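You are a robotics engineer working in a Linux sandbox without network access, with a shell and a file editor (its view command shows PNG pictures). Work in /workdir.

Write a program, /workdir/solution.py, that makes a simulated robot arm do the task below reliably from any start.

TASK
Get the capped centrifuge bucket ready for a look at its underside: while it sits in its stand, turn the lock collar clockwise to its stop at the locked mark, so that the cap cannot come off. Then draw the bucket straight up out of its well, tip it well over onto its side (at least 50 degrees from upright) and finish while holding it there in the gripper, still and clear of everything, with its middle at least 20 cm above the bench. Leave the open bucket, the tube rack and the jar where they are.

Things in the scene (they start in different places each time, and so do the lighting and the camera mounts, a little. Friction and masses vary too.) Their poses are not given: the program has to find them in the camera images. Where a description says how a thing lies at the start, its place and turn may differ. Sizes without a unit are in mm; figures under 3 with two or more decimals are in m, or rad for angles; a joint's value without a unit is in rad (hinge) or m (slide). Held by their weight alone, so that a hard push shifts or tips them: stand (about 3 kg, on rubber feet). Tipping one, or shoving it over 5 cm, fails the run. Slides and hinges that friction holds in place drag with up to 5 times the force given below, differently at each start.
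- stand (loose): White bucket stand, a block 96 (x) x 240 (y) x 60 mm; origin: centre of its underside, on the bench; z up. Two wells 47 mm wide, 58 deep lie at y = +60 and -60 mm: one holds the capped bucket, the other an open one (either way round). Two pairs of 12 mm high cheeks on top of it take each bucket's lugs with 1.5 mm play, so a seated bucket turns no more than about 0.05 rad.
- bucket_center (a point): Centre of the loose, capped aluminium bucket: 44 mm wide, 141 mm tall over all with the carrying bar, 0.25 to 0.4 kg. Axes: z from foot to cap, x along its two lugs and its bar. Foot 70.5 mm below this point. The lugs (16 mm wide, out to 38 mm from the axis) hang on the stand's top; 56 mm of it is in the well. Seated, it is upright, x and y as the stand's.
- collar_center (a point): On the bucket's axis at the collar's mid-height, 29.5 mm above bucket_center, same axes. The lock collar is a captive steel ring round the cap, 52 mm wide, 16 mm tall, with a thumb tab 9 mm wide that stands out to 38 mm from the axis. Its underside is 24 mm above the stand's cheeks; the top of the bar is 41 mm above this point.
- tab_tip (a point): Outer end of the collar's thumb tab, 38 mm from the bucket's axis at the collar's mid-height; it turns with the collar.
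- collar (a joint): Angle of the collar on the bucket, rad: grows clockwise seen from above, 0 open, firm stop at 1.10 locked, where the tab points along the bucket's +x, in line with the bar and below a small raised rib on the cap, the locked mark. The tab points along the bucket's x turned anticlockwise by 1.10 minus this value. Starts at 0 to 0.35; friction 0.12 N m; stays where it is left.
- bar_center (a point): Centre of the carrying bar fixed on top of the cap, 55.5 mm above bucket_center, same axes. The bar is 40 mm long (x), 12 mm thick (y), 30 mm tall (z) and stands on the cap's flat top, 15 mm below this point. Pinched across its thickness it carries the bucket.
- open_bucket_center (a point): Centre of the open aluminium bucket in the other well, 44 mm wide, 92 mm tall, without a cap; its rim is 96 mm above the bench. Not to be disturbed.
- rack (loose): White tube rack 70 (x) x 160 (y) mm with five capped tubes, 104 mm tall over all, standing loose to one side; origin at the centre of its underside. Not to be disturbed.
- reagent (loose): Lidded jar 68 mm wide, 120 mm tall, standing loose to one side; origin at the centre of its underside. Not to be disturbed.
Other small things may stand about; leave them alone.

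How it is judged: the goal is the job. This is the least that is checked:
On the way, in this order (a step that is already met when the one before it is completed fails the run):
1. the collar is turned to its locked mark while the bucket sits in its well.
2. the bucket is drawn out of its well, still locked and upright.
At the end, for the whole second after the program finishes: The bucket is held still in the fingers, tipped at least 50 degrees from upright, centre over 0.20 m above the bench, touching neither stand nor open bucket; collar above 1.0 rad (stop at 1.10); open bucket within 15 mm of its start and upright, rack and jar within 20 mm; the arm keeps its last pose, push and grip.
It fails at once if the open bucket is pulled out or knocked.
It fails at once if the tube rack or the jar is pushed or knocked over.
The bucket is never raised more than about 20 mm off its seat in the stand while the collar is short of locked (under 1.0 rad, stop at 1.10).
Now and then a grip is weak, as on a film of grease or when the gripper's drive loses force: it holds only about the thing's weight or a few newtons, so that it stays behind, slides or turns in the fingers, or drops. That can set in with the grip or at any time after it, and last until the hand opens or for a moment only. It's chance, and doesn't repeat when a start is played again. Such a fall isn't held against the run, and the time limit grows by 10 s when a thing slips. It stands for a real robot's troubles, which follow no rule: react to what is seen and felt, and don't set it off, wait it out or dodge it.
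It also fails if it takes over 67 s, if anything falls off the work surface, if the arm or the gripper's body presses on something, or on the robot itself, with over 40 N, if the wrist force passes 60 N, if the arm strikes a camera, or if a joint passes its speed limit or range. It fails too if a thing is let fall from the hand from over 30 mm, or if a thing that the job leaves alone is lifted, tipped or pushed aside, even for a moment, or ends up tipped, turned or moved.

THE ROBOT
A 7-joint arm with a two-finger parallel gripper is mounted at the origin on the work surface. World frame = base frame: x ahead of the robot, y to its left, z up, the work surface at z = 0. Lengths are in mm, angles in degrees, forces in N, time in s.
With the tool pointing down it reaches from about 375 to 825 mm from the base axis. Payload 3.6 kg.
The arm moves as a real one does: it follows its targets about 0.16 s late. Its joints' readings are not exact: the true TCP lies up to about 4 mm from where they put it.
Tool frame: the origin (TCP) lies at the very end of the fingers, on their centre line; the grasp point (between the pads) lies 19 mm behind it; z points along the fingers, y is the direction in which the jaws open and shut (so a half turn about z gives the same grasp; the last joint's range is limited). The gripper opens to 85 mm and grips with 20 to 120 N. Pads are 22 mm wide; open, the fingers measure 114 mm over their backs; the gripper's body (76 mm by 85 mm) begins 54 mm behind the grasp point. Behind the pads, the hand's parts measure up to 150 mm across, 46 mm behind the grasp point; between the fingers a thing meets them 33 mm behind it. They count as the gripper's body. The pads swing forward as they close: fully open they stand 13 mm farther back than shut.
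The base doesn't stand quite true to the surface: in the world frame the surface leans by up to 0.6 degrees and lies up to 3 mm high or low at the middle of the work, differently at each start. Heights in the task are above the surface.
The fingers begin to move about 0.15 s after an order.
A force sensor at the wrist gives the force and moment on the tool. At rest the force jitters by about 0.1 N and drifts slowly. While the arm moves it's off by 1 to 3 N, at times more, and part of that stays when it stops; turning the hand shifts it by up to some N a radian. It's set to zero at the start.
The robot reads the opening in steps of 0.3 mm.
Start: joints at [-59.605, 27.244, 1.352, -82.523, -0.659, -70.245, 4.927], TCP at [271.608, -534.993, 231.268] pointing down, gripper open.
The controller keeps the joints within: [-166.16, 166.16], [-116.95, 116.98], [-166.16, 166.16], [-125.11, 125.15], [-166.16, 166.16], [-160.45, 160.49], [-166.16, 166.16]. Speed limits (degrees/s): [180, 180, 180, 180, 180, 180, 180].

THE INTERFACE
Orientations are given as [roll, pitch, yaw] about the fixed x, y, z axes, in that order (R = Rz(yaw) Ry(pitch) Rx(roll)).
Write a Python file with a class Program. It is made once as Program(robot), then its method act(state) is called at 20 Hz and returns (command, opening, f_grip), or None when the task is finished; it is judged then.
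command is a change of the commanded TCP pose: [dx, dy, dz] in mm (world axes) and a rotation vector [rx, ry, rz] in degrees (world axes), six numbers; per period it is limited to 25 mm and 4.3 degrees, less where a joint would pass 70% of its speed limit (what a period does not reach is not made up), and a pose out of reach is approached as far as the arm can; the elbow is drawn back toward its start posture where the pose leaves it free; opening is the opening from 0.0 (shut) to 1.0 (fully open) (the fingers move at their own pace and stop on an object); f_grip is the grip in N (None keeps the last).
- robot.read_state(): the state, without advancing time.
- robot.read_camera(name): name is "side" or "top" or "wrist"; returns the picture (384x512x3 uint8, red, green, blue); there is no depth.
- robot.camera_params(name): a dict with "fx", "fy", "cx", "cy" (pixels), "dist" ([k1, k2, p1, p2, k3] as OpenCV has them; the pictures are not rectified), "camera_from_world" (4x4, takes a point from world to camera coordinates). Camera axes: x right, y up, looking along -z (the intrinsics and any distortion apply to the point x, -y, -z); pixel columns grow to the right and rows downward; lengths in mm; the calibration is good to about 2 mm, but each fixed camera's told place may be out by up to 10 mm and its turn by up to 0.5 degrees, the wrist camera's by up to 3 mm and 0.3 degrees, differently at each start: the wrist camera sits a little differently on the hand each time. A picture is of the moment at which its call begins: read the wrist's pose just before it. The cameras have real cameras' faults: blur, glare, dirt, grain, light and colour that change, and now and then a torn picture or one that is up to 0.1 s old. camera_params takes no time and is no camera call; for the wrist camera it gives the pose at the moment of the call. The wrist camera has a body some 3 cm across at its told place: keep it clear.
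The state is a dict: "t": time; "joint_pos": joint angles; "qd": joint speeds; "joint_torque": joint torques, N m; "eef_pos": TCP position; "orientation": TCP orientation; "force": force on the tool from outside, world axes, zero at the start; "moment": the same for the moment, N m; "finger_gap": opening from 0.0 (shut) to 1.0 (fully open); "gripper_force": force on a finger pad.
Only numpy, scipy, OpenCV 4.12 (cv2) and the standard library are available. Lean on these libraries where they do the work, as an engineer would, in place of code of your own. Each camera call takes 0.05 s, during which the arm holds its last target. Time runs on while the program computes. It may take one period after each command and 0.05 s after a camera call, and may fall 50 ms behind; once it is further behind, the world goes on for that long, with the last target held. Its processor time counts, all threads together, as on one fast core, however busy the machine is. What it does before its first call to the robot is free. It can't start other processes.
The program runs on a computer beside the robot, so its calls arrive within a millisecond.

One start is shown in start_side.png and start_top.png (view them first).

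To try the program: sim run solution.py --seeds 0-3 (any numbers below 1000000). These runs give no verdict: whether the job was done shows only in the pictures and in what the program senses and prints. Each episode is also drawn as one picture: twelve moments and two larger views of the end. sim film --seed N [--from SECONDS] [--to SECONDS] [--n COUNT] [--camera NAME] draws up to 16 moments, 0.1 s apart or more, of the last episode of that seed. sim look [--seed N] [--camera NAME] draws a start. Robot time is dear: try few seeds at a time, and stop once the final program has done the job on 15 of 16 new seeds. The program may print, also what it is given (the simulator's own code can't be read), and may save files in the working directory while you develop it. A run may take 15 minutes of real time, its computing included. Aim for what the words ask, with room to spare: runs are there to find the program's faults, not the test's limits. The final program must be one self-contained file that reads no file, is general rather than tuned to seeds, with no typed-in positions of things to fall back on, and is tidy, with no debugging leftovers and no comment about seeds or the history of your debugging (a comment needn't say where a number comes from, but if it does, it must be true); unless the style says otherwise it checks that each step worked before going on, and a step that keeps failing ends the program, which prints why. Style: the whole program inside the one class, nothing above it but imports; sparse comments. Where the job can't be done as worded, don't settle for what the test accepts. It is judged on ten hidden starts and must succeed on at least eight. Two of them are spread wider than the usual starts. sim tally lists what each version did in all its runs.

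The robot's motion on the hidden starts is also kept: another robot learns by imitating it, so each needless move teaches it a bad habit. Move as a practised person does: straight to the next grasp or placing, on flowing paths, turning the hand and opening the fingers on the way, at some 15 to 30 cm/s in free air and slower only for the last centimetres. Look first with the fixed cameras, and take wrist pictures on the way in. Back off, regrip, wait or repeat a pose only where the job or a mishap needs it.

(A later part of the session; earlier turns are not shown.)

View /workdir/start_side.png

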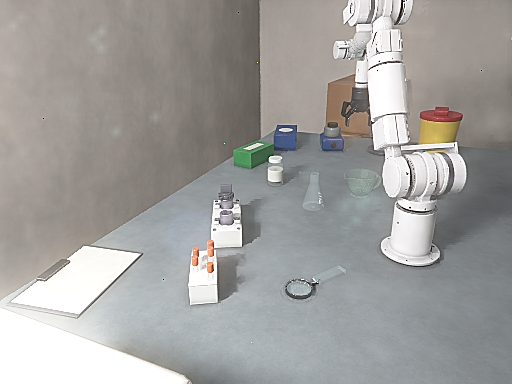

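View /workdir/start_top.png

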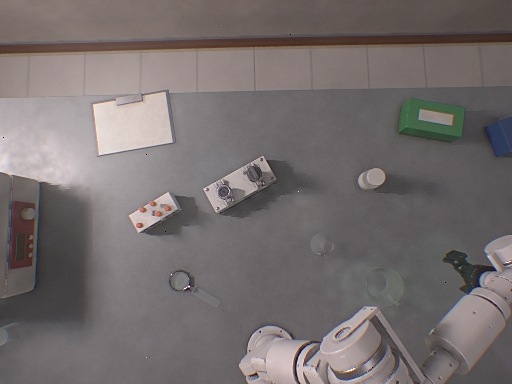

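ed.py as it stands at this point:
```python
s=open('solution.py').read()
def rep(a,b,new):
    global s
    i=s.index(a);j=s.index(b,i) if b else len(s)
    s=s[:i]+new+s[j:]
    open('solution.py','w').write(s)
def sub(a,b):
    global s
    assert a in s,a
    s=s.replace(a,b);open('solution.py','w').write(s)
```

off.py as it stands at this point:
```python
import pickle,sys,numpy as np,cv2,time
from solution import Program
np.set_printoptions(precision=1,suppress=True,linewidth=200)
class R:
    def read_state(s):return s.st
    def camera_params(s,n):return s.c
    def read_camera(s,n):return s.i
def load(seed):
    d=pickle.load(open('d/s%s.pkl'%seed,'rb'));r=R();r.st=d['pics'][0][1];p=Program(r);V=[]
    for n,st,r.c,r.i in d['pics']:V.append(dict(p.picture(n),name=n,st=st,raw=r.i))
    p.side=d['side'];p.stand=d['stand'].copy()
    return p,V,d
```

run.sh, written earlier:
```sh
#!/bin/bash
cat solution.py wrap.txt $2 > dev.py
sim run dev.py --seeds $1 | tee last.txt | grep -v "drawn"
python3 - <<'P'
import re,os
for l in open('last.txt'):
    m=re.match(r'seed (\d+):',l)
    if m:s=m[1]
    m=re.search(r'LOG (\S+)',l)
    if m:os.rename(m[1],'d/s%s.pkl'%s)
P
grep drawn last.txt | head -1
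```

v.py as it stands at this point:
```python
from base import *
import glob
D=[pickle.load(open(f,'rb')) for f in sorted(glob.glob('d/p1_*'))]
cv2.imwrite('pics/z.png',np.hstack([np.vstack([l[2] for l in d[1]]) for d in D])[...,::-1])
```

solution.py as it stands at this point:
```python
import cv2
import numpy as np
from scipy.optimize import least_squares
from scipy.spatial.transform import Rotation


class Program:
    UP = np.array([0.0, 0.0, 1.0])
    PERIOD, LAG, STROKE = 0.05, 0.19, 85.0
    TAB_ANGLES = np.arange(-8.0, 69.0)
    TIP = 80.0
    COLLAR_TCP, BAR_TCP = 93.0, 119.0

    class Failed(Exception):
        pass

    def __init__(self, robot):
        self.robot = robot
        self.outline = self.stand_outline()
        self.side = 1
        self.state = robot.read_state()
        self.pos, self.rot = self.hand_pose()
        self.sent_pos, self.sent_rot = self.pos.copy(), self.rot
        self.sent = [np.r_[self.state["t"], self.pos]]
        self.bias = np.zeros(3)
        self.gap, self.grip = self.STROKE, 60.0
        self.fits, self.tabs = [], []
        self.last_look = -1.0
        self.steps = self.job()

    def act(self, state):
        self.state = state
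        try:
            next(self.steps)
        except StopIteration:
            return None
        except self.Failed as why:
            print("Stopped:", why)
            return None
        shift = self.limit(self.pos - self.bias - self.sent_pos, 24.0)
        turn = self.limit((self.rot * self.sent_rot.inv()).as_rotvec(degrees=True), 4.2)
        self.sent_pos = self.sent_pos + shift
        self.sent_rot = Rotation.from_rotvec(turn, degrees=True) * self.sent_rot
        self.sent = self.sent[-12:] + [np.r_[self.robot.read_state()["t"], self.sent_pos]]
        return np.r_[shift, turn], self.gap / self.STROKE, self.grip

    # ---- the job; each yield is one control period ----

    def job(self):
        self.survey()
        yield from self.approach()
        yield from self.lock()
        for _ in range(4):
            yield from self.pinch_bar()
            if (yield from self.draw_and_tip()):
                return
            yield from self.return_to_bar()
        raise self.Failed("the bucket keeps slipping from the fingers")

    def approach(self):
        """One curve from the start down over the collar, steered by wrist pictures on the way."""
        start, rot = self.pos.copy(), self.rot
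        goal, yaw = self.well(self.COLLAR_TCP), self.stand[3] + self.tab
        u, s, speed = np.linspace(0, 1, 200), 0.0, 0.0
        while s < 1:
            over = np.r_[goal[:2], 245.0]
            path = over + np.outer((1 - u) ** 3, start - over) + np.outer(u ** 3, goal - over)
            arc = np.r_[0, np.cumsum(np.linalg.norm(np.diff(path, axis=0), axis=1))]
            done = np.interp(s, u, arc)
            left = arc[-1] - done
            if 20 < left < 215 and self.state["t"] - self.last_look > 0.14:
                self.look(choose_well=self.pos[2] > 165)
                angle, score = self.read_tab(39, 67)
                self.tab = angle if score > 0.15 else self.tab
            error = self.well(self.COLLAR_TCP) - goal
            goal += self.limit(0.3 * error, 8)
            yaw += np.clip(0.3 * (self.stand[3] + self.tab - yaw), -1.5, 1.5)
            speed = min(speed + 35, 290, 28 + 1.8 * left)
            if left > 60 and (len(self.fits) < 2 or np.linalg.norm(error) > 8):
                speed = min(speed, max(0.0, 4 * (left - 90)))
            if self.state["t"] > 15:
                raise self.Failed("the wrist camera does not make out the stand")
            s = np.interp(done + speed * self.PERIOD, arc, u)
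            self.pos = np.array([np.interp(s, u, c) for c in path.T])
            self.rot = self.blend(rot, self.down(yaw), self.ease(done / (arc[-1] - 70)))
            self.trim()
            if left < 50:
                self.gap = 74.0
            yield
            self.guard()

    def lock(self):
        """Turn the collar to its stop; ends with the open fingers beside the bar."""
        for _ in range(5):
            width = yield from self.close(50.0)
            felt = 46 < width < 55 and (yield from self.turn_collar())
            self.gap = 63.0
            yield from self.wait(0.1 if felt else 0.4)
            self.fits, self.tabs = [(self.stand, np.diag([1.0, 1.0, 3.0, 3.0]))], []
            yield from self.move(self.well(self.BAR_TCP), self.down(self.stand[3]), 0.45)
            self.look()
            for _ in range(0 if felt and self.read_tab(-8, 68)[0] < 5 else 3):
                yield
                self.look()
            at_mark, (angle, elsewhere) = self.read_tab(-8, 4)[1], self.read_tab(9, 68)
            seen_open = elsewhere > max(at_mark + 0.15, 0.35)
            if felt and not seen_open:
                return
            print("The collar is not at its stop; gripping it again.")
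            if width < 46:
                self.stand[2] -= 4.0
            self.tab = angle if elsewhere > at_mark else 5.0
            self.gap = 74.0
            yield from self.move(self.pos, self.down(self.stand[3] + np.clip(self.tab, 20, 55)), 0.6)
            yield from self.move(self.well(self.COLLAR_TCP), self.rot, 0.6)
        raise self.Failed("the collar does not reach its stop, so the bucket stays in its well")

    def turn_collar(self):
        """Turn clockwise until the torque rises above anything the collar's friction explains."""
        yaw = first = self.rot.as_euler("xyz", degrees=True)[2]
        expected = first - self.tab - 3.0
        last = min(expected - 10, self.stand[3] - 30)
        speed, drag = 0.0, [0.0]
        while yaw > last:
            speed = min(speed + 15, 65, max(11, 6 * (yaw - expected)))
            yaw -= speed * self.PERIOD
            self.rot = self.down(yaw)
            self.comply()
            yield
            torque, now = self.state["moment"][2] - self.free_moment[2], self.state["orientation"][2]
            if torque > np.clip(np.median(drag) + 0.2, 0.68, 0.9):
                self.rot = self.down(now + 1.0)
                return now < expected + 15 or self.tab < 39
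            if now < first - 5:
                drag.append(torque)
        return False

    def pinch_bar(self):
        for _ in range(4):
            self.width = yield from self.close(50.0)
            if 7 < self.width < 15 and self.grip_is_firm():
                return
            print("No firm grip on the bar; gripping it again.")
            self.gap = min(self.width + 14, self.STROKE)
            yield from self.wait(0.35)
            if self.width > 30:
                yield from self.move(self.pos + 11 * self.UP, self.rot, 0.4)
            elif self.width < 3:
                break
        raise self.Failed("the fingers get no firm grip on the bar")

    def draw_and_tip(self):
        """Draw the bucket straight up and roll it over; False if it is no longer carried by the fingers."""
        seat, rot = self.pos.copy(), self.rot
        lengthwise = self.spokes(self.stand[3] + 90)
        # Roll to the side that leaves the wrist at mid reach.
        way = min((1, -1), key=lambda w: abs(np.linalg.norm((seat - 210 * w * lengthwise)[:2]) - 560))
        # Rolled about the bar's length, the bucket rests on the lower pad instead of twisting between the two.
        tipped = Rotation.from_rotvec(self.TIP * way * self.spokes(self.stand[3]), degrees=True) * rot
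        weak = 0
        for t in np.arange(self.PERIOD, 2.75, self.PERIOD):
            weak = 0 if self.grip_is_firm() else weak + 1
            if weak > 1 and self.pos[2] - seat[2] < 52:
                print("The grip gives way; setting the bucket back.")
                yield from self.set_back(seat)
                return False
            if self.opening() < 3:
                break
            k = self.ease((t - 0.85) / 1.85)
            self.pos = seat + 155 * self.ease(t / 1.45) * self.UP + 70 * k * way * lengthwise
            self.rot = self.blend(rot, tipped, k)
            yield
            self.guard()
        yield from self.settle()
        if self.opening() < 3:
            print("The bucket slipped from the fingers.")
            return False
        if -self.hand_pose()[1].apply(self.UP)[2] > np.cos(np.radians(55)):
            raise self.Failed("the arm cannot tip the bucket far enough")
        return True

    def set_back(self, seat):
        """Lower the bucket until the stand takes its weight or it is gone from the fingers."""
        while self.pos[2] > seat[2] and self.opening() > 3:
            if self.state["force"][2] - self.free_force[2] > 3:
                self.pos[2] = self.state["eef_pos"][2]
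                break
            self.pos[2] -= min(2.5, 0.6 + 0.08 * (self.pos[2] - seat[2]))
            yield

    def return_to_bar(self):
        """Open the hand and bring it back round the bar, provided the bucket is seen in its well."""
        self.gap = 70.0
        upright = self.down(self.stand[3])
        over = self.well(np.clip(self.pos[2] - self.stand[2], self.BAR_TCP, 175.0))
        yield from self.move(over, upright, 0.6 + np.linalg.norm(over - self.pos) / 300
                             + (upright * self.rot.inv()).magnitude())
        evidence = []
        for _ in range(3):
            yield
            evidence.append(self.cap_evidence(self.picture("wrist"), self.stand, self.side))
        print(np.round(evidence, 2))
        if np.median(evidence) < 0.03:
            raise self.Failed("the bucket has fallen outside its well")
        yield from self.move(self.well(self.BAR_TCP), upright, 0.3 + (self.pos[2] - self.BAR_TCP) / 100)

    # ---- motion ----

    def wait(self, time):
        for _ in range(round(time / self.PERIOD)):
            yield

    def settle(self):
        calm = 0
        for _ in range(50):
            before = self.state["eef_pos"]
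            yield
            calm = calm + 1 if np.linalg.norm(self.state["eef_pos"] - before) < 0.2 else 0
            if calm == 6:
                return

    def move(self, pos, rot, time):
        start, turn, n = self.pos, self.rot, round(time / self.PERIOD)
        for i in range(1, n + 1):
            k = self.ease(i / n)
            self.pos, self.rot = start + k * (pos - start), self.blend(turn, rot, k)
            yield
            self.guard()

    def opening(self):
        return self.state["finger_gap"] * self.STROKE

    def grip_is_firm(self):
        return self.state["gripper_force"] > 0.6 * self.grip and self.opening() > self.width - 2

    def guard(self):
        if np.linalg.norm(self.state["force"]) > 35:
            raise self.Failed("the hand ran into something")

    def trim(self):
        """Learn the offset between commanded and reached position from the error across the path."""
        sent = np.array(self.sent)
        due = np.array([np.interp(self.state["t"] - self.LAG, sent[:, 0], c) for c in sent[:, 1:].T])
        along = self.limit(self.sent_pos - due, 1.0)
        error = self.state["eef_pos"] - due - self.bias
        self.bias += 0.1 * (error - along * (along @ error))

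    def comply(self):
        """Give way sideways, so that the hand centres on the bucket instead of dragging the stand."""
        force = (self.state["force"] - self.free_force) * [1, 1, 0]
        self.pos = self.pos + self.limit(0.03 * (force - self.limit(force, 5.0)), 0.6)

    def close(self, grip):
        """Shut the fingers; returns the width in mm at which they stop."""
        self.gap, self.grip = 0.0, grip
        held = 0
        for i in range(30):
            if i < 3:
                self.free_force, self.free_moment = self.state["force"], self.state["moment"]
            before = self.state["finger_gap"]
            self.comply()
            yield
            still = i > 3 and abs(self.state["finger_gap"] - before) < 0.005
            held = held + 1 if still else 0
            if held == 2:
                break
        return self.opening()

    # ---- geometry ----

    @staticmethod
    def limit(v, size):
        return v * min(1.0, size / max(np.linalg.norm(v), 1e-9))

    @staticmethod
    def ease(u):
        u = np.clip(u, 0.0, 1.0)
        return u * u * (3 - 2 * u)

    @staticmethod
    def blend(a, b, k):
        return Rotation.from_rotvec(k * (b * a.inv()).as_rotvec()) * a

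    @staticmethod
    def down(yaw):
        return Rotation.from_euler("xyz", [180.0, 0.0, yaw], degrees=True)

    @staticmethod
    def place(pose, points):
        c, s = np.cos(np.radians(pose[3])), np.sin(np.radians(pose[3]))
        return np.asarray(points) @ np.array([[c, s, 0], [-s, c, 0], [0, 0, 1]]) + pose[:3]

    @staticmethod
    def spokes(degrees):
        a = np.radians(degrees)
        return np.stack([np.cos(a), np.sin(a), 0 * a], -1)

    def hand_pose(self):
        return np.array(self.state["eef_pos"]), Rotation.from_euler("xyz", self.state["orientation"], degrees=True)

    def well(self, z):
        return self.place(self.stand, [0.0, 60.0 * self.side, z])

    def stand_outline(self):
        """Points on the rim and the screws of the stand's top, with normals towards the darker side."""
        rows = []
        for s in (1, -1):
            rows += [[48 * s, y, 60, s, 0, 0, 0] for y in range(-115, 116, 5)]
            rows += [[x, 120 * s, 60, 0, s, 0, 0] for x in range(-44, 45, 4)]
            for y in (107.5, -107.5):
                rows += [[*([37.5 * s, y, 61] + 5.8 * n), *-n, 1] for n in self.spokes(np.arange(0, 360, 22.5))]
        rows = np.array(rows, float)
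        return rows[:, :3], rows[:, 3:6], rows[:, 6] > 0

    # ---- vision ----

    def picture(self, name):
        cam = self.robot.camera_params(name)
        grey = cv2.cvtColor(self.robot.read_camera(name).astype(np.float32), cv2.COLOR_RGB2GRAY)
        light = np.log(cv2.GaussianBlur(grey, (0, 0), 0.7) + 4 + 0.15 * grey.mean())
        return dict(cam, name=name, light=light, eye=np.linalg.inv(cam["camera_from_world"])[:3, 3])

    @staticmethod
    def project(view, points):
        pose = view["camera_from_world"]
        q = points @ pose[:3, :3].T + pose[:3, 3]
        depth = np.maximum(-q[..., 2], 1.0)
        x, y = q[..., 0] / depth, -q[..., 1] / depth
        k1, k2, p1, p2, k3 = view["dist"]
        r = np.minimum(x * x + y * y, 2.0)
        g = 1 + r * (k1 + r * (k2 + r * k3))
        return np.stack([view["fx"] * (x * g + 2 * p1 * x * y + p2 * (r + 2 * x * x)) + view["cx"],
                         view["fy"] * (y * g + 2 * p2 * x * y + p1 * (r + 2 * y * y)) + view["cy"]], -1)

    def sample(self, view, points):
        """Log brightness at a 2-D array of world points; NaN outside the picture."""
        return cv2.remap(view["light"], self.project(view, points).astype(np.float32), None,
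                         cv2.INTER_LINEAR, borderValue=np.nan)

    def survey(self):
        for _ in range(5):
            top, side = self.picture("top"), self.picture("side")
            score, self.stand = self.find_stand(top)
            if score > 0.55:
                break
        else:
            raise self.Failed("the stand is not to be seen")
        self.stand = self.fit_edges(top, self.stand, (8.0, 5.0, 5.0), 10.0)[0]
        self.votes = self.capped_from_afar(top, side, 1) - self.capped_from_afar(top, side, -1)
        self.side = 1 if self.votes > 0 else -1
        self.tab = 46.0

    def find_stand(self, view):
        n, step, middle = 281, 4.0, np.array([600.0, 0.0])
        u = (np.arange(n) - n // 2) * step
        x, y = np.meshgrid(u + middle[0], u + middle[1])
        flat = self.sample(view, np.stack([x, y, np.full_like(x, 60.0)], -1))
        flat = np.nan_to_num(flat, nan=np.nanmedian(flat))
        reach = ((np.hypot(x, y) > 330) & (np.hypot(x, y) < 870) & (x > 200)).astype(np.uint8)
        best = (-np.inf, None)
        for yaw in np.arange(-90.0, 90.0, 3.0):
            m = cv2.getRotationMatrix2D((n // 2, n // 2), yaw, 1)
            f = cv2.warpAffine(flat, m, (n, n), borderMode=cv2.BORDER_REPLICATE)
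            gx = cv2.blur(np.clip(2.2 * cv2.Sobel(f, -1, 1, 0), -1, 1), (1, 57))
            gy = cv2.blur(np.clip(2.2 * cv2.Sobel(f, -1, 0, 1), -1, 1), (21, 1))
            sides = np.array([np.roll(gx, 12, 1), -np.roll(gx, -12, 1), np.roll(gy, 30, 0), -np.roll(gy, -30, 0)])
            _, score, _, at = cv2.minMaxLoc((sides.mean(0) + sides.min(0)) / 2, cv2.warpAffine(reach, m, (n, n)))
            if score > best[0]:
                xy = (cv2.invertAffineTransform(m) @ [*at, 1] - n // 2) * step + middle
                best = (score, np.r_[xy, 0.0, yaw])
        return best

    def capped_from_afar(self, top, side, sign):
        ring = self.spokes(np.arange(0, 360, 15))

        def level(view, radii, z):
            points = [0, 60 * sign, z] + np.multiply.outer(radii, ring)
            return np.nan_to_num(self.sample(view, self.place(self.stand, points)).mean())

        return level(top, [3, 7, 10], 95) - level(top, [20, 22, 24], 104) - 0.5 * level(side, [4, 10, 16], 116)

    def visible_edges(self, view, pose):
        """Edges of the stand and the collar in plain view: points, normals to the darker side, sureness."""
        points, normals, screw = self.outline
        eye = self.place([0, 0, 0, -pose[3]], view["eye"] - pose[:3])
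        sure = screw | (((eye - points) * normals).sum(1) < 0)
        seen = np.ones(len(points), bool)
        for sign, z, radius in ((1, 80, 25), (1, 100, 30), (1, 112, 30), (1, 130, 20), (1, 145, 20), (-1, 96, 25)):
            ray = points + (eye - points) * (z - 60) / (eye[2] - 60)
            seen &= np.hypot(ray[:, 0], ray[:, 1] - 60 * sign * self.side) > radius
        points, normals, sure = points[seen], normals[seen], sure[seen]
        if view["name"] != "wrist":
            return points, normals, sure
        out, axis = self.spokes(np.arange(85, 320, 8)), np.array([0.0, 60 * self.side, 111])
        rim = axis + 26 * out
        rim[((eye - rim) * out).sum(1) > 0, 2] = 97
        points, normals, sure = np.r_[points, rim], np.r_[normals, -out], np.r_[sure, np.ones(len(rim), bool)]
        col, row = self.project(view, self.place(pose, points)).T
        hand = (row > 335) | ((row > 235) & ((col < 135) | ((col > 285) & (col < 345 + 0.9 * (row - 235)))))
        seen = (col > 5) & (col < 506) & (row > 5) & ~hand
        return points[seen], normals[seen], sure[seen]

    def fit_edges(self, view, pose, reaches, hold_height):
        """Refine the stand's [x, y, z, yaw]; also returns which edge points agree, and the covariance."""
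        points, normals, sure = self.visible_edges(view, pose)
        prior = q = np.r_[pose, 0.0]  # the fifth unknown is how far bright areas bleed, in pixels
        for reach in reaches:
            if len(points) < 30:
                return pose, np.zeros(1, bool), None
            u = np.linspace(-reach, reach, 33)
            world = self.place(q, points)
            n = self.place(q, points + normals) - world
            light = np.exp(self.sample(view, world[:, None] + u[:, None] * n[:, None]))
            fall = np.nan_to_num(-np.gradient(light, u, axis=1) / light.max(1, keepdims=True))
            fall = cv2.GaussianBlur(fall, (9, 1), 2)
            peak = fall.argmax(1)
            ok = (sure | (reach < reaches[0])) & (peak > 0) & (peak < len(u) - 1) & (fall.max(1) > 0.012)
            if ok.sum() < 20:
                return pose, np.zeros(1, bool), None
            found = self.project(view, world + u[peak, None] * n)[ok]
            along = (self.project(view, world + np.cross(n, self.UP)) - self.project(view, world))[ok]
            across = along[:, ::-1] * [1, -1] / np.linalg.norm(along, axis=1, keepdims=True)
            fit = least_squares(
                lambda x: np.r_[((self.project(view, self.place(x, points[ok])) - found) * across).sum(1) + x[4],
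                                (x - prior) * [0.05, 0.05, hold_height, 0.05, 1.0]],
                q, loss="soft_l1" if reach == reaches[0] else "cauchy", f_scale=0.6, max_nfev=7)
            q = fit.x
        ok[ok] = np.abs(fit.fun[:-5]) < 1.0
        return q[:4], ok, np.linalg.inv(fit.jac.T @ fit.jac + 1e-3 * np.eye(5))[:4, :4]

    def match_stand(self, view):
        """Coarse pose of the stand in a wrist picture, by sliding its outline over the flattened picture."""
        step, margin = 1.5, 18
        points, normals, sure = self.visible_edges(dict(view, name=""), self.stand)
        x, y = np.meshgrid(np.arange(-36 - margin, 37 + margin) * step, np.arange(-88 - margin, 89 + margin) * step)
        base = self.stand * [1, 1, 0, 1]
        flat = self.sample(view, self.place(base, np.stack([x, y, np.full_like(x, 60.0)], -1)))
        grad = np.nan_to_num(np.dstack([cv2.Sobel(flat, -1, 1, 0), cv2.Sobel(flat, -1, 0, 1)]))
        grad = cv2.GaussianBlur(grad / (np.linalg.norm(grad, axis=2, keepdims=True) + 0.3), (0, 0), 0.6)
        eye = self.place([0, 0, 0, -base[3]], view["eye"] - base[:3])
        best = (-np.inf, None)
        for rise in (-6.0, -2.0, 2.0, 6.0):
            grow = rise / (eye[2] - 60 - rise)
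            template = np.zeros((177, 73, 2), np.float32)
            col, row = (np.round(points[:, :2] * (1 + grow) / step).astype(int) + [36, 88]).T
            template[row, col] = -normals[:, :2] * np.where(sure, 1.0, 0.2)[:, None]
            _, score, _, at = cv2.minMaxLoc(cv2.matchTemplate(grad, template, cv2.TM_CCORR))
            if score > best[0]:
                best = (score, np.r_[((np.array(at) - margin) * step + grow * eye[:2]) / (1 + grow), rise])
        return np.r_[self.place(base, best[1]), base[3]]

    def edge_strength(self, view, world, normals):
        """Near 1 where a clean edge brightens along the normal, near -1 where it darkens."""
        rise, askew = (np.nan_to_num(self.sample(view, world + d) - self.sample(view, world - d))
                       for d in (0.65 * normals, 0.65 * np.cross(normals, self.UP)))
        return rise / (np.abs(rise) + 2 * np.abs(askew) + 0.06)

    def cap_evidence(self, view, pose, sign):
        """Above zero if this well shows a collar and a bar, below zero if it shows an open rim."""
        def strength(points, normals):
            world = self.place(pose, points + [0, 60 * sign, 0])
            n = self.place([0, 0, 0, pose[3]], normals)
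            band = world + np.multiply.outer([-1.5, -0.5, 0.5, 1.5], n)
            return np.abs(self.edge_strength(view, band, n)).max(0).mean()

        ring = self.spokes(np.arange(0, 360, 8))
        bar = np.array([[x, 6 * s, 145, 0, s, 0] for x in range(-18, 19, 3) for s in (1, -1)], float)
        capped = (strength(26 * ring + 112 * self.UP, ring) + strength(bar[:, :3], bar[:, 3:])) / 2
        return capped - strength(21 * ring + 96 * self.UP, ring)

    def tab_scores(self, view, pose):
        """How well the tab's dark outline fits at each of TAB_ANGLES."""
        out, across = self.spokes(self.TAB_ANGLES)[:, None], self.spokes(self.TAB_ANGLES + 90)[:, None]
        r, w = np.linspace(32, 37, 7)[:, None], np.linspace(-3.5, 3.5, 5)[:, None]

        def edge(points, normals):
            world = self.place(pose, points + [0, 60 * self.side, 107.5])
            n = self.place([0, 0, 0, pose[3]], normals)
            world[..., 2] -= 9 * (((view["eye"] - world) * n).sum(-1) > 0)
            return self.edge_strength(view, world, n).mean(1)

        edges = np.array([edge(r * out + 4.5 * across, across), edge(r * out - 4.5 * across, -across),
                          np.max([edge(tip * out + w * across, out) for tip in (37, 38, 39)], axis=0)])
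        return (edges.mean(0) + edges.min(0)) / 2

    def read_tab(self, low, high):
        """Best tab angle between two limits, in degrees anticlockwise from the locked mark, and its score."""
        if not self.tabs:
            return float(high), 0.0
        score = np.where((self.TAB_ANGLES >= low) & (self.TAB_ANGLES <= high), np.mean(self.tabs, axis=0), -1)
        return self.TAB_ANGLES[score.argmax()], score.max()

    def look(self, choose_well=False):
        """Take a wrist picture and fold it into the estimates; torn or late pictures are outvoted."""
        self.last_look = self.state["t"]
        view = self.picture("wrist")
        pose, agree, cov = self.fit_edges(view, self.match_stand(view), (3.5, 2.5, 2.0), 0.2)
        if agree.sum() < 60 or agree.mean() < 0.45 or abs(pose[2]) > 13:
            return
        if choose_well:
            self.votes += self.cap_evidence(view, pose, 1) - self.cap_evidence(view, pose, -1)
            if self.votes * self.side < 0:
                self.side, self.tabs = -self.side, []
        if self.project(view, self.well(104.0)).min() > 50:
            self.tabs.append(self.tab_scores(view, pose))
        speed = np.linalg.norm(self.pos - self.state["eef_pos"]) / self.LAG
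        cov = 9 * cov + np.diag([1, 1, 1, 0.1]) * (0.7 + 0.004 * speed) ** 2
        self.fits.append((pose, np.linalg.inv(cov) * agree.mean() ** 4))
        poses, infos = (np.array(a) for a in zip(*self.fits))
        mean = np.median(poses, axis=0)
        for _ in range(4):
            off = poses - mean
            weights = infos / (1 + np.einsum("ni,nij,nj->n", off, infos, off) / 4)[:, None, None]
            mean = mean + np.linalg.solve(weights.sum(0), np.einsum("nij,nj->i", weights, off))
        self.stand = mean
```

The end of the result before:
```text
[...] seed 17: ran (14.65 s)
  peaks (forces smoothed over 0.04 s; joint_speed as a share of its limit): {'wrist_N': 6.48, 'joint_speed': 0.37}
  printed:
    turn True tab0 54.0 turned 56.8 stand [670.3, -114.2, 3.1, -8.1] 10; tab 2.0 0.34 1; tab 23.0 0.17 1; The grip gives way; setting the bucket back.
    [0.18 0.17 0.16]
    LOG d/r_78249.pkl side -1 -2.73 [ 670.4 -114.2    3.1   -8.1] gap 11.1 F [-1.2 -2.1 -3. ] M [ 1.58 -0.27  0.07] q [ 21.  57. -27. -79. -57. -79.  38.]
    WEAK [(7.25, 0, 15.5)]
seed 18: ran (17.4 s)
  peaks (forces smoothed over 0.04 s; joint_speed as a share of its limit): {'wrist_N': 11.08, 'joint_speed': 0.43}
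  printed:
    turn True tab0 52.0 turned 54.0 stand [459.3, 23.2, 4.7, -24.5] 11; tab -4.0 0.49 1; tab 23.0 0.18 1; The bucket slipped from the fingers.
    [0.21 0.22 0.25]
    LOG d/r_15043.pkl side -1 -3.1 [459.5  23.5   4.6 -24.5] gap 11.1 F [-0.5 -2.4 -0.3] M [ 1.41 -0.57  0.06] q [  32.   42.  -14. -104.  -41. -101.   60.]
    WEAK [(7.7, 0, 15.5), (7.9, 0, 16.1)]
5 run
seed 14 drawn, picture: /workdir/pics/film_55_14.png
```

```bash
cd /workdir; python3 - <<'E'
from ed import *
sub('''        last = min(expected - 10, self.stand[3] - 30)
        speed, drag = 0.0, [0.0]
        while yaw > last:
''','''        speed, drag, weak = 0.0, [0.0], 0
        while yaw > expected - 22 and weak < 4:
            weak = 0 if self.grip_is_firm() else weak + 1
''')
sub("            width = yield from self.close(50.0)\n            felt = 46 < width < 55","            yield from self.close()\n            felt = 46 < self.width < 55")
sub("if width < 46:","if self.width < 46:")
sub("self.width = yield from self.close(50.0)","yield from self.close()")
sub('''    def close(self, grip):
        """Shut the fingers; returns the width in mm at which they stop."""
        self.gap, self.grip = 0.0, grip
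        held = 0''','''    def close(self):
        self.gap, held = 0.0, 0''')
sub("        return self.opening()\n\n    # ---- geom","        self.width = self.opening()\n\n    # ---- geom")
sub("        self.gap, self.grip = self.STROKE, 60.0\n","        self.gap = self.STROKE\n")
sub("self.grip and","self.GRIP and");sub("self.STROKE, self.grip","self.STROKE, self.GRIP")
sub("    TIP = 80.0\n","    TIP = 80.0\n    GRIP = 50.0  # a much harder pinch makes the last joint chatter\n")
sub('''            yield
            self.guard()
        yield from self.settle()
''','''            yield
            self.guard()
        else:
            yield from self.settle()
''')
E
./run.sh 8,9,11 x_fault.txt; python3 - <<'E'
import pickle,numpy as np,cv2
cv2.imwrite('pics/z.png',np.vstack([np.hstack([p[3] for p in pickle.load(open('d/s%d.pkl'%s,'rb'))['pics'][-3:]]) for s in (8,9,11)])[...,::-1])
E
```

View /workdir/pics/z.png

```text
seed 8: ran (14.85 s, 0.05 s of it while the program computed)
  peaks (forces smoothed over 0.04 s; joint_speed as a share of its limit): {'wrist_N': 4.3, 'joint_speed': 0.46}
  printed:
    turn True tab0 61.0 turned 63.3 stand [465.6, 98.8, 2.1, 15.9] 10; tab -5.0 0.32 1; tab 23.0 0.14 1; The bucket slipped from the fingers.
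    [-0.12 -0.14 -0.14]
    Stopped: the bucket has fallen outside its well
    LOG d/r_426588.pkl side -1 -1.82 [465.7  99.2   2.1  15.9] gap 69.9 F [ 6.   0.7 -0.2] M [-0.   -0.01 -0.04] q [   9.   18.    2. -106.   -1.  -56.   -5.]
    WEAK [(9.45, 0, 16.8), (9.65, 0, 30.1), (9.85, 0, 16.8)]
seed 9: ran (14.85 s)
  peaks (forces smoothed over 0.04 s; joint_speed as a share of its limit): {'wrist_N': 7.58, 'joint_speed': 0.37}
  printed:
    turn True tab0 48.0 turned 50.7 stand [623.6, -63.5, 1.4, 15.4] 10; tab -5.0 0.17 4; tab 14.0 0.15 4; The bucket slipped from the fingers.
    [0.05 0.08 0.06]
    No firm grip on the bar; gripping it again.
    Stopped: the fingers get no firm grip on the bar
    LOG d/r_83081.pkl side -1 -2.49 [623.3 -63.9   1.2  15.4] gap 13.9 F [-1.3  2.5 -0. ] M [-0.01 -0.02 -0.03] q [ -8.  38.   3. -82.  -2. -60. -21.]
    WEAK [(8.8, 0, 15.5), (9.0, 0, 16.1)]
seed 11: ran (12.35 s)
  peaks (forces smoothed over 0.04 s; joint_speed as a share of its limit): {'wrist_N': 10.46, 'joint_speed': 0.31}
  printed:
    turn True tab0 61.0 turned 62.8 stand [457.0, 67.7, -3.0, -27.4] 11; tab -3.0 0.31 2; tab 12.0 0.18 2; The bucket slipped from the fingers.
    [-0.06 -0.05 -0.06]
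    Stopped: the bucket has fallen outside its well
    LOG d/r_88904.pkl side -1 -2.32 [457.2  68.6  -3.1 -27.5] gap 69.9 F [ 0.9 -0.1 -0.2] M [ 0.01  0.   -0.  ] q [  15.   14.   -7. -112.    2.  -54.   34.]
    WEAK [(8.65, 0, 15.5), (8.85, 0, 16.1)]
3 run
seed 8 drawn, picture: /workdir/pics/film_58_8.png
```

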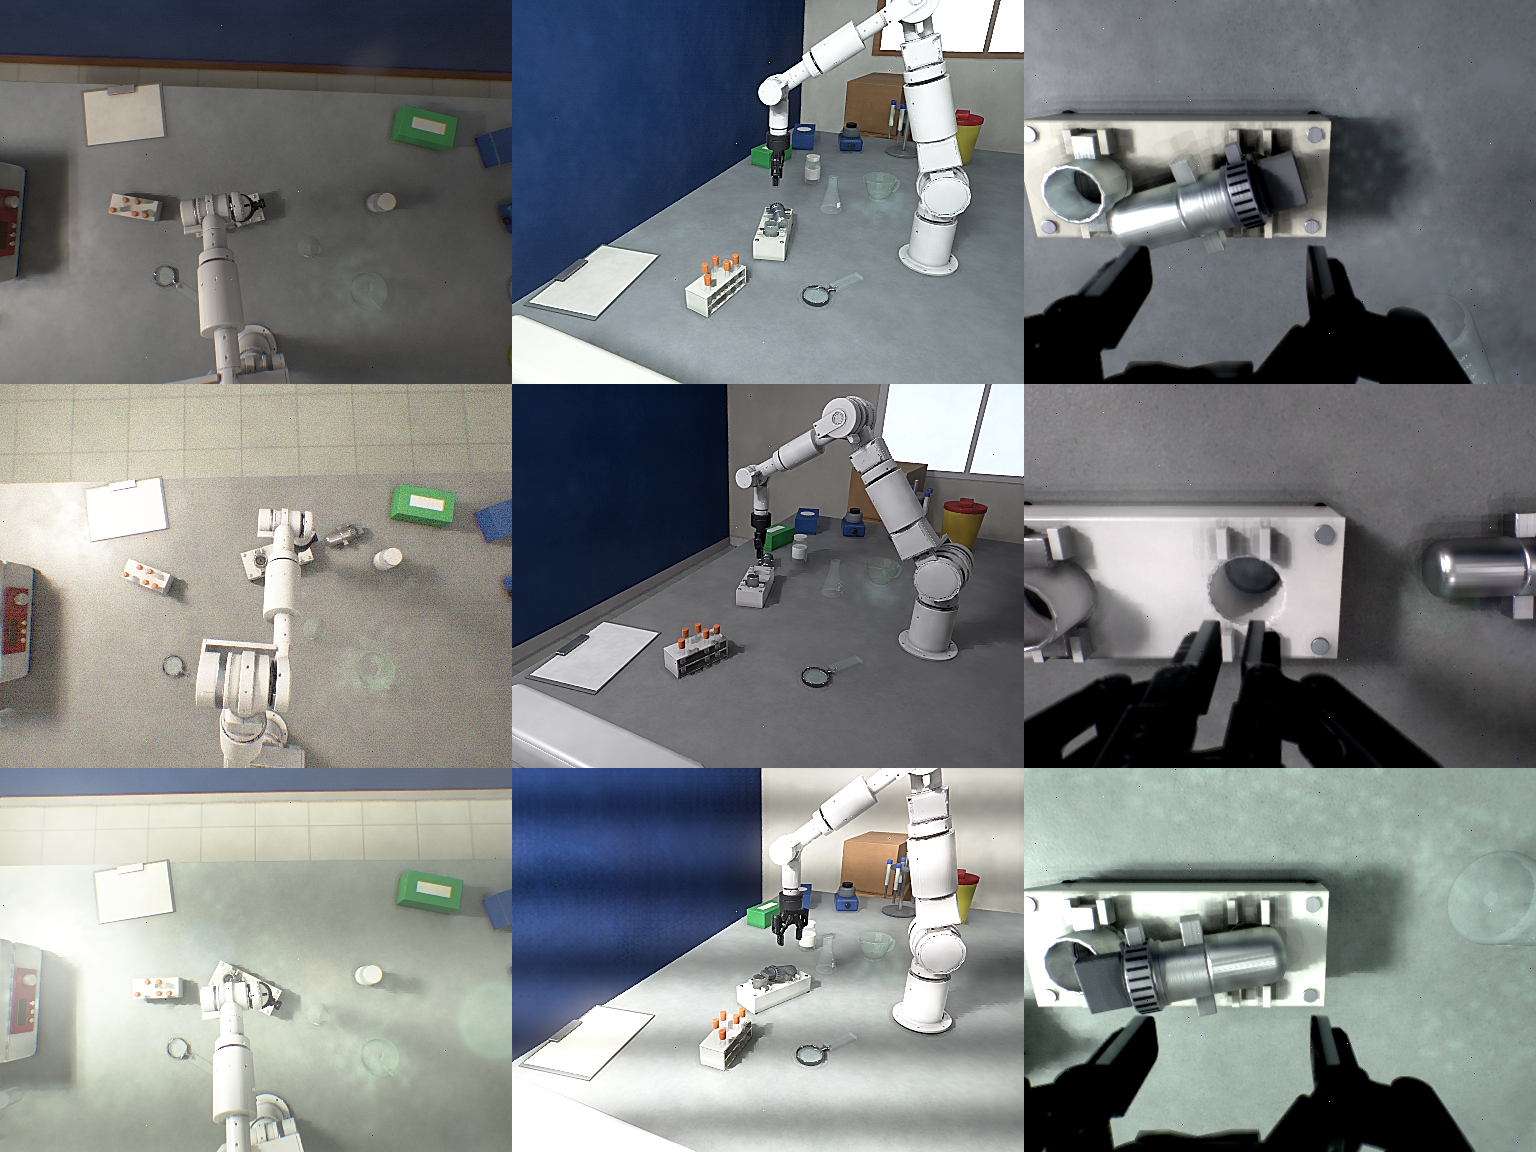

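```bash
cd /workdir; python3 - <<'E'
from ed import *
rep("        for _ in range(4):\n            yield from self.pinch_bar","    def approach(",'''        for _ in range(4):
            yield from self.pinch_bar()
            if (yield from self.draw_and_tip()):
                return
            if self.pos[2] > self.well(175.0)[2] and (yield from self.pick_up_fallen()):
                return
            yield from self.return_to_bar()
        raise self.Failed("the bucket keeps slipping from the fingers")

''')
rep("    def return_to_bar(","    # ---- motion",'''    def return_to_bar(self):
        self.gap = 70.0
        upright = self.down(self.stand[3])
        if self.pos[2] > self.well(175.0)[2]:
            yield from self.travel(self.well(175.0), upright)
            if np.median([self.cap_evidence(self.picture("wrist"), self.stand, self.side) for _ in range(3)]) < 0.03:
                raise self.Failed("the bucket is seen neither in its well nor lying near it")
        else:
            yield from self.wait(0.3)
        yield from self.travel(self.well(self.BAR_TCP), upright)

    def pick_up_fallen(self):
        """Lift a bucket that lies on its side by its body; False if none is seen."""
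        for _ in range(3):
            self.gap = self.STROKE
            yield from self.travel(self.well(300.0), self.down(self.stand[3]))
            yield from self.wait(0.3)
            score, pose = self.find_fallen(self.picture("wrist"), self.well(0.0), 400, (24.0, 88.0), range(0, 360, 6))
            if score < 0.3:
                return False
            yaw = self.stand[3] + (pose[3] - self.stand[3] + 90) % 180 - 90
            yield from self.travel(np.r_[self.place(pose, [-36, 0, 0])[:2], max(pose[2] + 100, 170)], self.down(yaw))
            yield from self.wait(0.2)
            heights = (82.0, 86.0, 90.0, 94.0, 98.0) if pose[2] > 60 else (24.0,)
            score, pose = self.find_fallen(self.picture("wrist"), pose, 120, heights, pose[3] + np.arange(-9, 10, 3))
            if score < 0.3:
                return False
            yaw += (pose[3] - yaw + 90) % 180 - 90
            grasp, free = self.place(pose, [-36, 0, -14]), self.state["force"][2]
            yield from self.travel(grasp + 40 * self.UP, self.down(yaw))
            while self.pos[2] > grasp[2] and self.state["force"][2] - free < 6:
                self.pos[2] -= 2.0
                yield
            yield from self.close()
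            yield from self.travel(np.r_[self.pos[:2], 270.0], self.rot)
            yield from self.settle()
            if self.opening() > 35:
                return True
        raise self.Failed("the fallen bucket cannot be picked up")

''')
sub("    def opening(self):",'''    def travel(self, pos, rot):
        time = max(np.linalg.norm(pos - self.pos) / 220, (rot * self.rot.inv()).magnitude())
        yield from self.move(pos, rot, 0.5 + time)

    def opening(self):''')
sub('''        col, row = self.project(view, self.place(pose, points)).T
        hand = (row > 335) | ((row > 235) & ((col < 135) | ((col > 285) & (col < 345 + 0.9 * (row - 235)))))
        seen = (col > 5) & (col < 506) & (row > 5) & ~hand
''','''        seen = self.past_fingers(view, self.place(pose, points))
''')
sub("    def visible_edges(",'''    def past_fingers(self, view, points):
        """Which points lie in the wrist picture and are not hidden by the open hand."""
        col, row = np.moveaxis(self.project(view, points), -1, 0)
        hand = (row > 335) | ((row > 235) & ((col < 135) | ((col > 285) & (col < 345 + 0.9 * (row - 235)))))
        return (col > 5) & (col < 506) & (row > 5) & ~hand

    def visible_edges(''')
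sub("    def read_tab(",'''    def find_fallen(self, view, middle, reach, heights, yaws):
        """Score and [x, y, z, yaw from foot to cap] of the best match to a bucket lying on its side."""
        step = 2.5
        u = np.arange(-reach, reach + 1, step)
        x, y = np.meshgrid(u + middle[0], u + middle[1])
        edges = [(s, w * t, 90) for a, b, w in ((-58, -16, 22), (0, 20, 22), (23, 37, 26), (44, 70, 20))
                 for s in range(a, b, 3) for t in (1, -1)]
        edges += [(s, w * t, 0) for s, a, b in ((-70, 1, 12), (-14, 24, 38), (-2, 24, 38), (21, 1, 24), (70, 1, 20))
                  for w in range(a, b, 3) for t in (1, -1)]
        edges = np.array(edges, float)
        best = (-1.0, None)
        for z in heights:
            grid = np.stack([x, y, np.full_like(x, z + self.stand[2])], -1)
            flat = self.sample(view, grid)
            flat[~self.past_fingers(view, grid)] = np.nan
            grad = np.nan_to_num(cv2.Sobel(flat, -1, 1, 0) + 1j * cv2.Sobel(flat, -1, 0, 1))
            grad = grad ** 2 / (np.abs(grad) ** 2 + 0.15)  # doubled angle: metal may be darker or brighter
            field = np.dstack([grad.real, grad.imag]).astype(np.float32)
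            local = np.abs(self.place([0, 0, 0, -self.stand[3]], grid - self.stand[:3]))[32:-32, 32:-32]
            allowed = (((local[..., 0] < 55) & (local[..., 1] < 125)) == (z > 60)).astype(np.uint8)
            for yaw in yaws:
                template = np.zeros((65, 65, 2), np.float32)
                col, row, _ = (np.round(self.place([0, 0, 0, yaw], edges) / step).astype(int) + 32).T
                template[row, col] = self.spokes(2 * (edges[:, 2] + yaw))[:, :2] / len(edges)
                _, score, _, at = cv2.minMaxLoc(cv2.matchTemplate(field, template, cv2.TM_CCORR), allowed)
                if score > best[0]:
                    best = (score, np.r_[grid[at[1] + 32, at[0] + 32], yaw])
        return best

    def read_tab(''')
E
cat >> x_fault.txt <<'E'
def _ff(s,*a):
    o=_Base.find_fallen(s,*a);print('fallen',round(o[0],2),o[1].round().tolist(),end='; ');return o
Program.find_fallen=_ff
E
cat > t10.py <<'E'
from off import *
for s,k in ((8,-1),(11,-1),(14,3),(15,3),(16,3),(17,4),(18,4),(0,4),(7,4),(1,5),(6,4)):
    p,V,d=load(s);t=time.process_time();o=p.find_fallen(V[k],p.well(0),400,(24.,88.),range(0,360,6));print(s,o,p.project(V[k],o[1][:3]),o[1][3]-p.stand[3],time.process_time()-t)
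E
python3 t10.py
```

```text
8 (0.3640405237674713, array([472.2,  56.5,  90.1, 300. ])) [203.1 201.1] 284.10264947092463 0.580160273
11 (0.38806819915771484, array([449.4, -34.6,  84.9, 246. ])) [275.3 136.5] 273.51895920293487 0.5624208369999999
14 (0.35525280237197876, array([ 474.2, -177.9,   89.9,  288. ])) [139.9 116.4] 267.7834417028861 0.5725786299999998
15 (0.3270307183265686, array([555. , -66.1,  25.2, 156. ])) [206.4 154.6] 182.63500842583952 0.5587723139999996
16 (0.34722697734832764, array([550.2, -51.3,  94.6, 348. ])) [303.  128.5] 357.40458699353854 0.5592383870000002
17 (0.3314704895019531, array([ 661.9, -208.6,   91.1,  264. ])) [250.8  96. ] 272.13957876508283 0.5615466869999999
18 (0.3431133031845093, array([457.1, -58.7,  92.6, 342. ])) [179.4 108.5] 366.4799870250854 0.5627496860000001
0 (0.27749842405319214, array([561.4,  17.9,  97.4,  60. ])) [252.7 162.1] 87.89921741201375 0.557251344
7 (0.3387795090675354, array([485.8, 146.1,  30.8, 348. ])) [227.6 215.7] 364.00905501842624 0.5571065830000004
1 (0.3815435767173767, array([575.6, 156.6,  90.1, 114. ])) [229.5 133.5] 88.82228124344711 0.5512249220000003
6 (0.277656227350235, array([ 588.7, -229.5,   99.2,  306. ])) [241.8  74.5] 313.71817341163506 0.5594124359999997
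```

```bash
cd /workdir; for s in 8 11; do cp d/s$s.pkl d/s10$s.pkl; done; cp d/s1[4-8].pkl old/
python3 - <<'E'
s=open('x_fault.txt').read()
i=s.index("    ph,t0,gap=");j=s.index("\n",i)
s=s[:i]+"    ph,t0,gap='draw_and_tip',1.05+(key%7)*0.2,30"+s[j:]
open('x_drop.txt','w').write(s)
open('x_drop0.txt','w').write(s+'''
def _stop(s,*a): raise s.Failed('data')
Program.find_fallen=_stop
''')
E
./run.sh 20-24 x_drop0.txt | grep -E "^seed|Stopped"
cat > t11.py <<'E'
from off import *
im=[load(s)[1][-1]['raw'] for s in range(20,25)]
p,V,d=load(1011);v=V[-1]
x,y=np.meshgrid(np.arange(-256,256)/3,np.arange(-192,192)/3)
r=cv2.remap(v['raw'],p.project(v,p.place([441,31,86,p.stand[3]+101],np.stack([x,y,0*x],-1))).astype(np.float32),None,cv2.INTER_CUBIC)
r[192%30::30,256%30::30]=[255,0,0];r[191:194,255:258]=[255,0,0];im.append(r)
cv2.imwrite('pics/z.png',np.vstack([np.hstack(im[:3]),np.hstack(im[3:])])[...,::-1])
E
python3 t11.py
```

View /workdir/pics/z.png

```text
seed 20: ran (12.35 s, 0.05 s of it while the program computed)
    Stopped: data
seed 21: ran (14.55 s, 0.05 s of it while the program computed)
    Stopped: data
seed 22: ran (11.76 s, 0.06 s of it while the program computed)
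    Stopped: data
seed 23: ran (14.91 s, 0.06 s of it while the program computed)
    Stopped: data
seed 24: ran (12.05 s)
    Stopped: data
seed 20 drawn, picture: /workdir/pics/film_63_20.png
```

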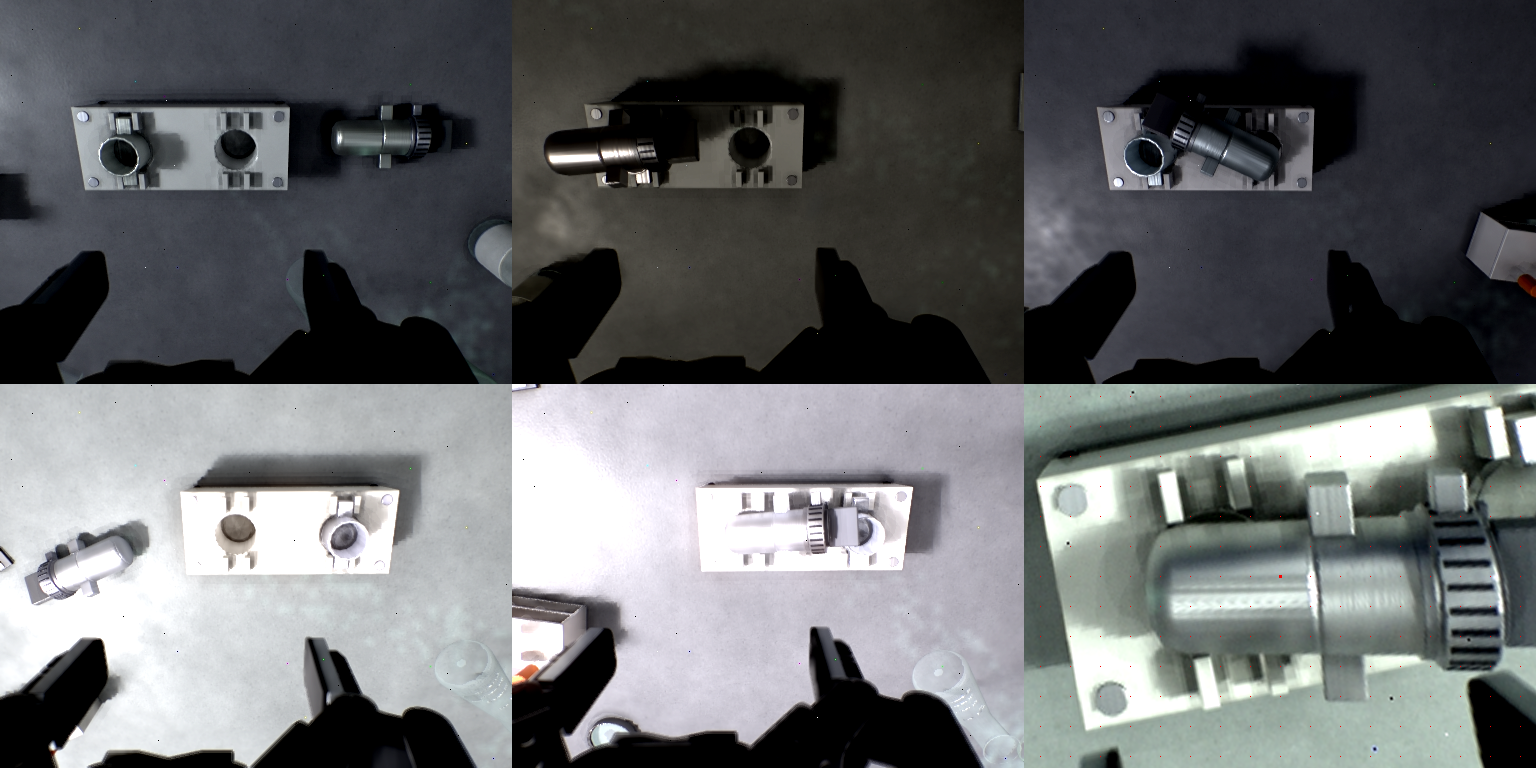

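```bash
cd /workdir; python3 - <<'E'
from ed import *
rep("    def find_fallen(","    def read_tab(",'''    def find_fallen(self, view, middle, reach, heights, yaws):
        """Score and [x, y, z, yaw from foot to cap] of the best match to a bucket lying on its side."""
        step = 2.5
        u = np.arange(-reach, reach + 1, step / 2)
        x, y = np.meshgrid(u + middle[0], u + middle[1])
        # Rows of [along, across, direction of the edge's normal].
        outline = [(s, w * t, 90) for a, b, w in ((-58, -16, 22), (0, 20, 22), (23, 37, 26), (44, 70, 20))
                   for s in range(a, b, 3) for t in (1, -1)]
        outline += [(s, w * t, 0) for s, a, b in ((-70, 1, 12), (-15, 1, 38), (-2, 24, 38), (21, 1, 24), (70, 1, 20))
                    for w in range(a, b, 3) for t in (1, -1)]
        ribs = [(s, t, 90) for s in range(25, 35, 3) for t in range(-18, 19, 3)]
        sheen = [(s, t, 90) for s in range(-56, -18, 4) for t in range(-21, 22, 3)]
        best = (-1.0, None)
        for z in heights:
            grid = np.stack([x, y, np.full_like(x, z + self.stand[2])], -1)
            flat = self.sample(view, grid)
            flat[~self.past_fingers(view, grid)] = np.nan
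            grad = np.nan_to_num(cv2.Sobel(flat, -1, 1, 0) + 1j * cv2.Sobel(flat, -1, 0, 1))
            grad = grad ** 2 / (np.abs(grad) ** 2 + 0.08)  # doubled angle: metal may be darker or brighter
            field = cv2.GaussianBlur(np.dstack([grad.real, grad.imag]), (0, 0), 0.8)[::2, ::2].copy()
            grid = grid[::2, ::2][32:-32, 32:-32]
            local = np.abs(self.place([0, 0, 0, -self.stand[3]], grid - self.stand[:3]))
            allowed = (((local[..., 0] < 55) & (local[..., 1] < 125)) == (z > 60)).astype(np.uint8)
            for yaw in yaws:
                match = 1.0
                for part in map(np.array, (outline, ribs, sheen)):
                    template = np.zeros((65, 65, 2), np.float32)
                    col, row, _ = (np.round(self.place([0, 0, 0, yaw], part) / step).astype(int) + 32).T
                    template[row, col] = self.spokes(2 * (part[:, 2] + yaw))[:, :2] / len(part)
                    match = match * np.maximum(cv2.matchTemplate(field, template, cv2.TM_CCORR), 0) ** (0.2 if len(part) == len(sheen) else 0.4)
                _, score, _, at = cv2.minMaxLoc(match, allowed)
                if score > best[0]:
                    best = (score, np.r_[grid[at[1], at[0]], yaw])
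        return best

''')
sub('''for part in map(np.array, (outline, ribs, sheen)):''','''for part, weight in parts:''')
sub("        best = (-1.0, None)\n        for z in heights","        parts = [(np.array(outline), 0.4), (np.array(ribs), 0.4), (np.array(sheen), 0.2)]\n        best = (-1.0, None)\n        for z in heights")
sub("(0.2 if len(part) == len(sheen) else 0.4)","weight")
sub("400, (24.0, 88.0), range(0, 360, 6))","380, (24, 90, 114), range(0, 360, 6))")
sub("(82.0, 86.0, 90.0, 94.0, 98.0) if pose[2] > 60 else (24.0,)","range(82, 123, 4) if pose[2] > 60 else (24,)")
E
cat > t10.py <<'E'
from off import *
for s,k in ((1008,-1),(1011,-1),(20,-1),(21,-1),(22,-1),(23,-1),(24,-1),(14,3),(15,3),(16,3),(17,4),(18,4),(0,4),(7,4),(1,5),(6,4)):
    p,V,d=load(s if s!=1008 else 108);t=time.process_time();o=p.find_fallen(V[k],p.well(0),380,(24.,90.,114),range(0,360,6));print(s,round(o[0],2),o[1],p.project(V[k],o[1][:3]),round(o[1][3]-p.stand[3]),round(time.process_time()-t,1))
E
python3 t10.py
```

```text
1008 0.42 [472.2  76.5  92.1 294. ] [175.2 194.9] 278 3.0
1011 0.41 [446.9  50.4 110.9  66. ] [162.  207.4] 94 2.9
20 0.35 [ 572.3 -250.2   27.1   84. ] [374.4 138.7] 83 2.9
21 0.45 [620.5 145.1 115.2 252. ] [102.6 148.3] 276 2.9
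22 0.48 [546.2  -7.2  88.8  72. ] [189.6 137.2] 63 2.9
23 0.3 [700.5 -90.2  30.9 246. ] [322.1  87.6] 269 2.9
24 0.33 [636.7   9.6  93.4  90. ] [315.5 113.1] 90 2.9
14 0.24 [ 431.7 -210.4   25.9  288. ] [186.3 156.1] 268 2.9
15 0.17 [552.5 -53.6  25.2 246. ] [194.2 155.2] 273 3.0
16 0.22 [490.2  13.7 120.6 276. ] [197.1 169.9] 285 2.9
17 0.22 [ 574.4 -468.6   27.1  276. ] [421.9 265.8] 284 2.9
18 0.22 [ 424.6 -113.7   28.6   66. ] [242.4 145.3] 90 2.9
0 0.24 [631.4  75.4  33.4  66. ] [218.5  54.5] 94 2.9
7 0.26 [603.3 161.1  96.8 252. ] [262.6 114.5] 268 2.9
1 0.28 [548.1 201.6  92.1  24. ] [170.9  94.5] -1 2.9
6 0.16 [ 631.2 -204.5   35.2   90. ] [237.9  16.2] 98 2.9
```

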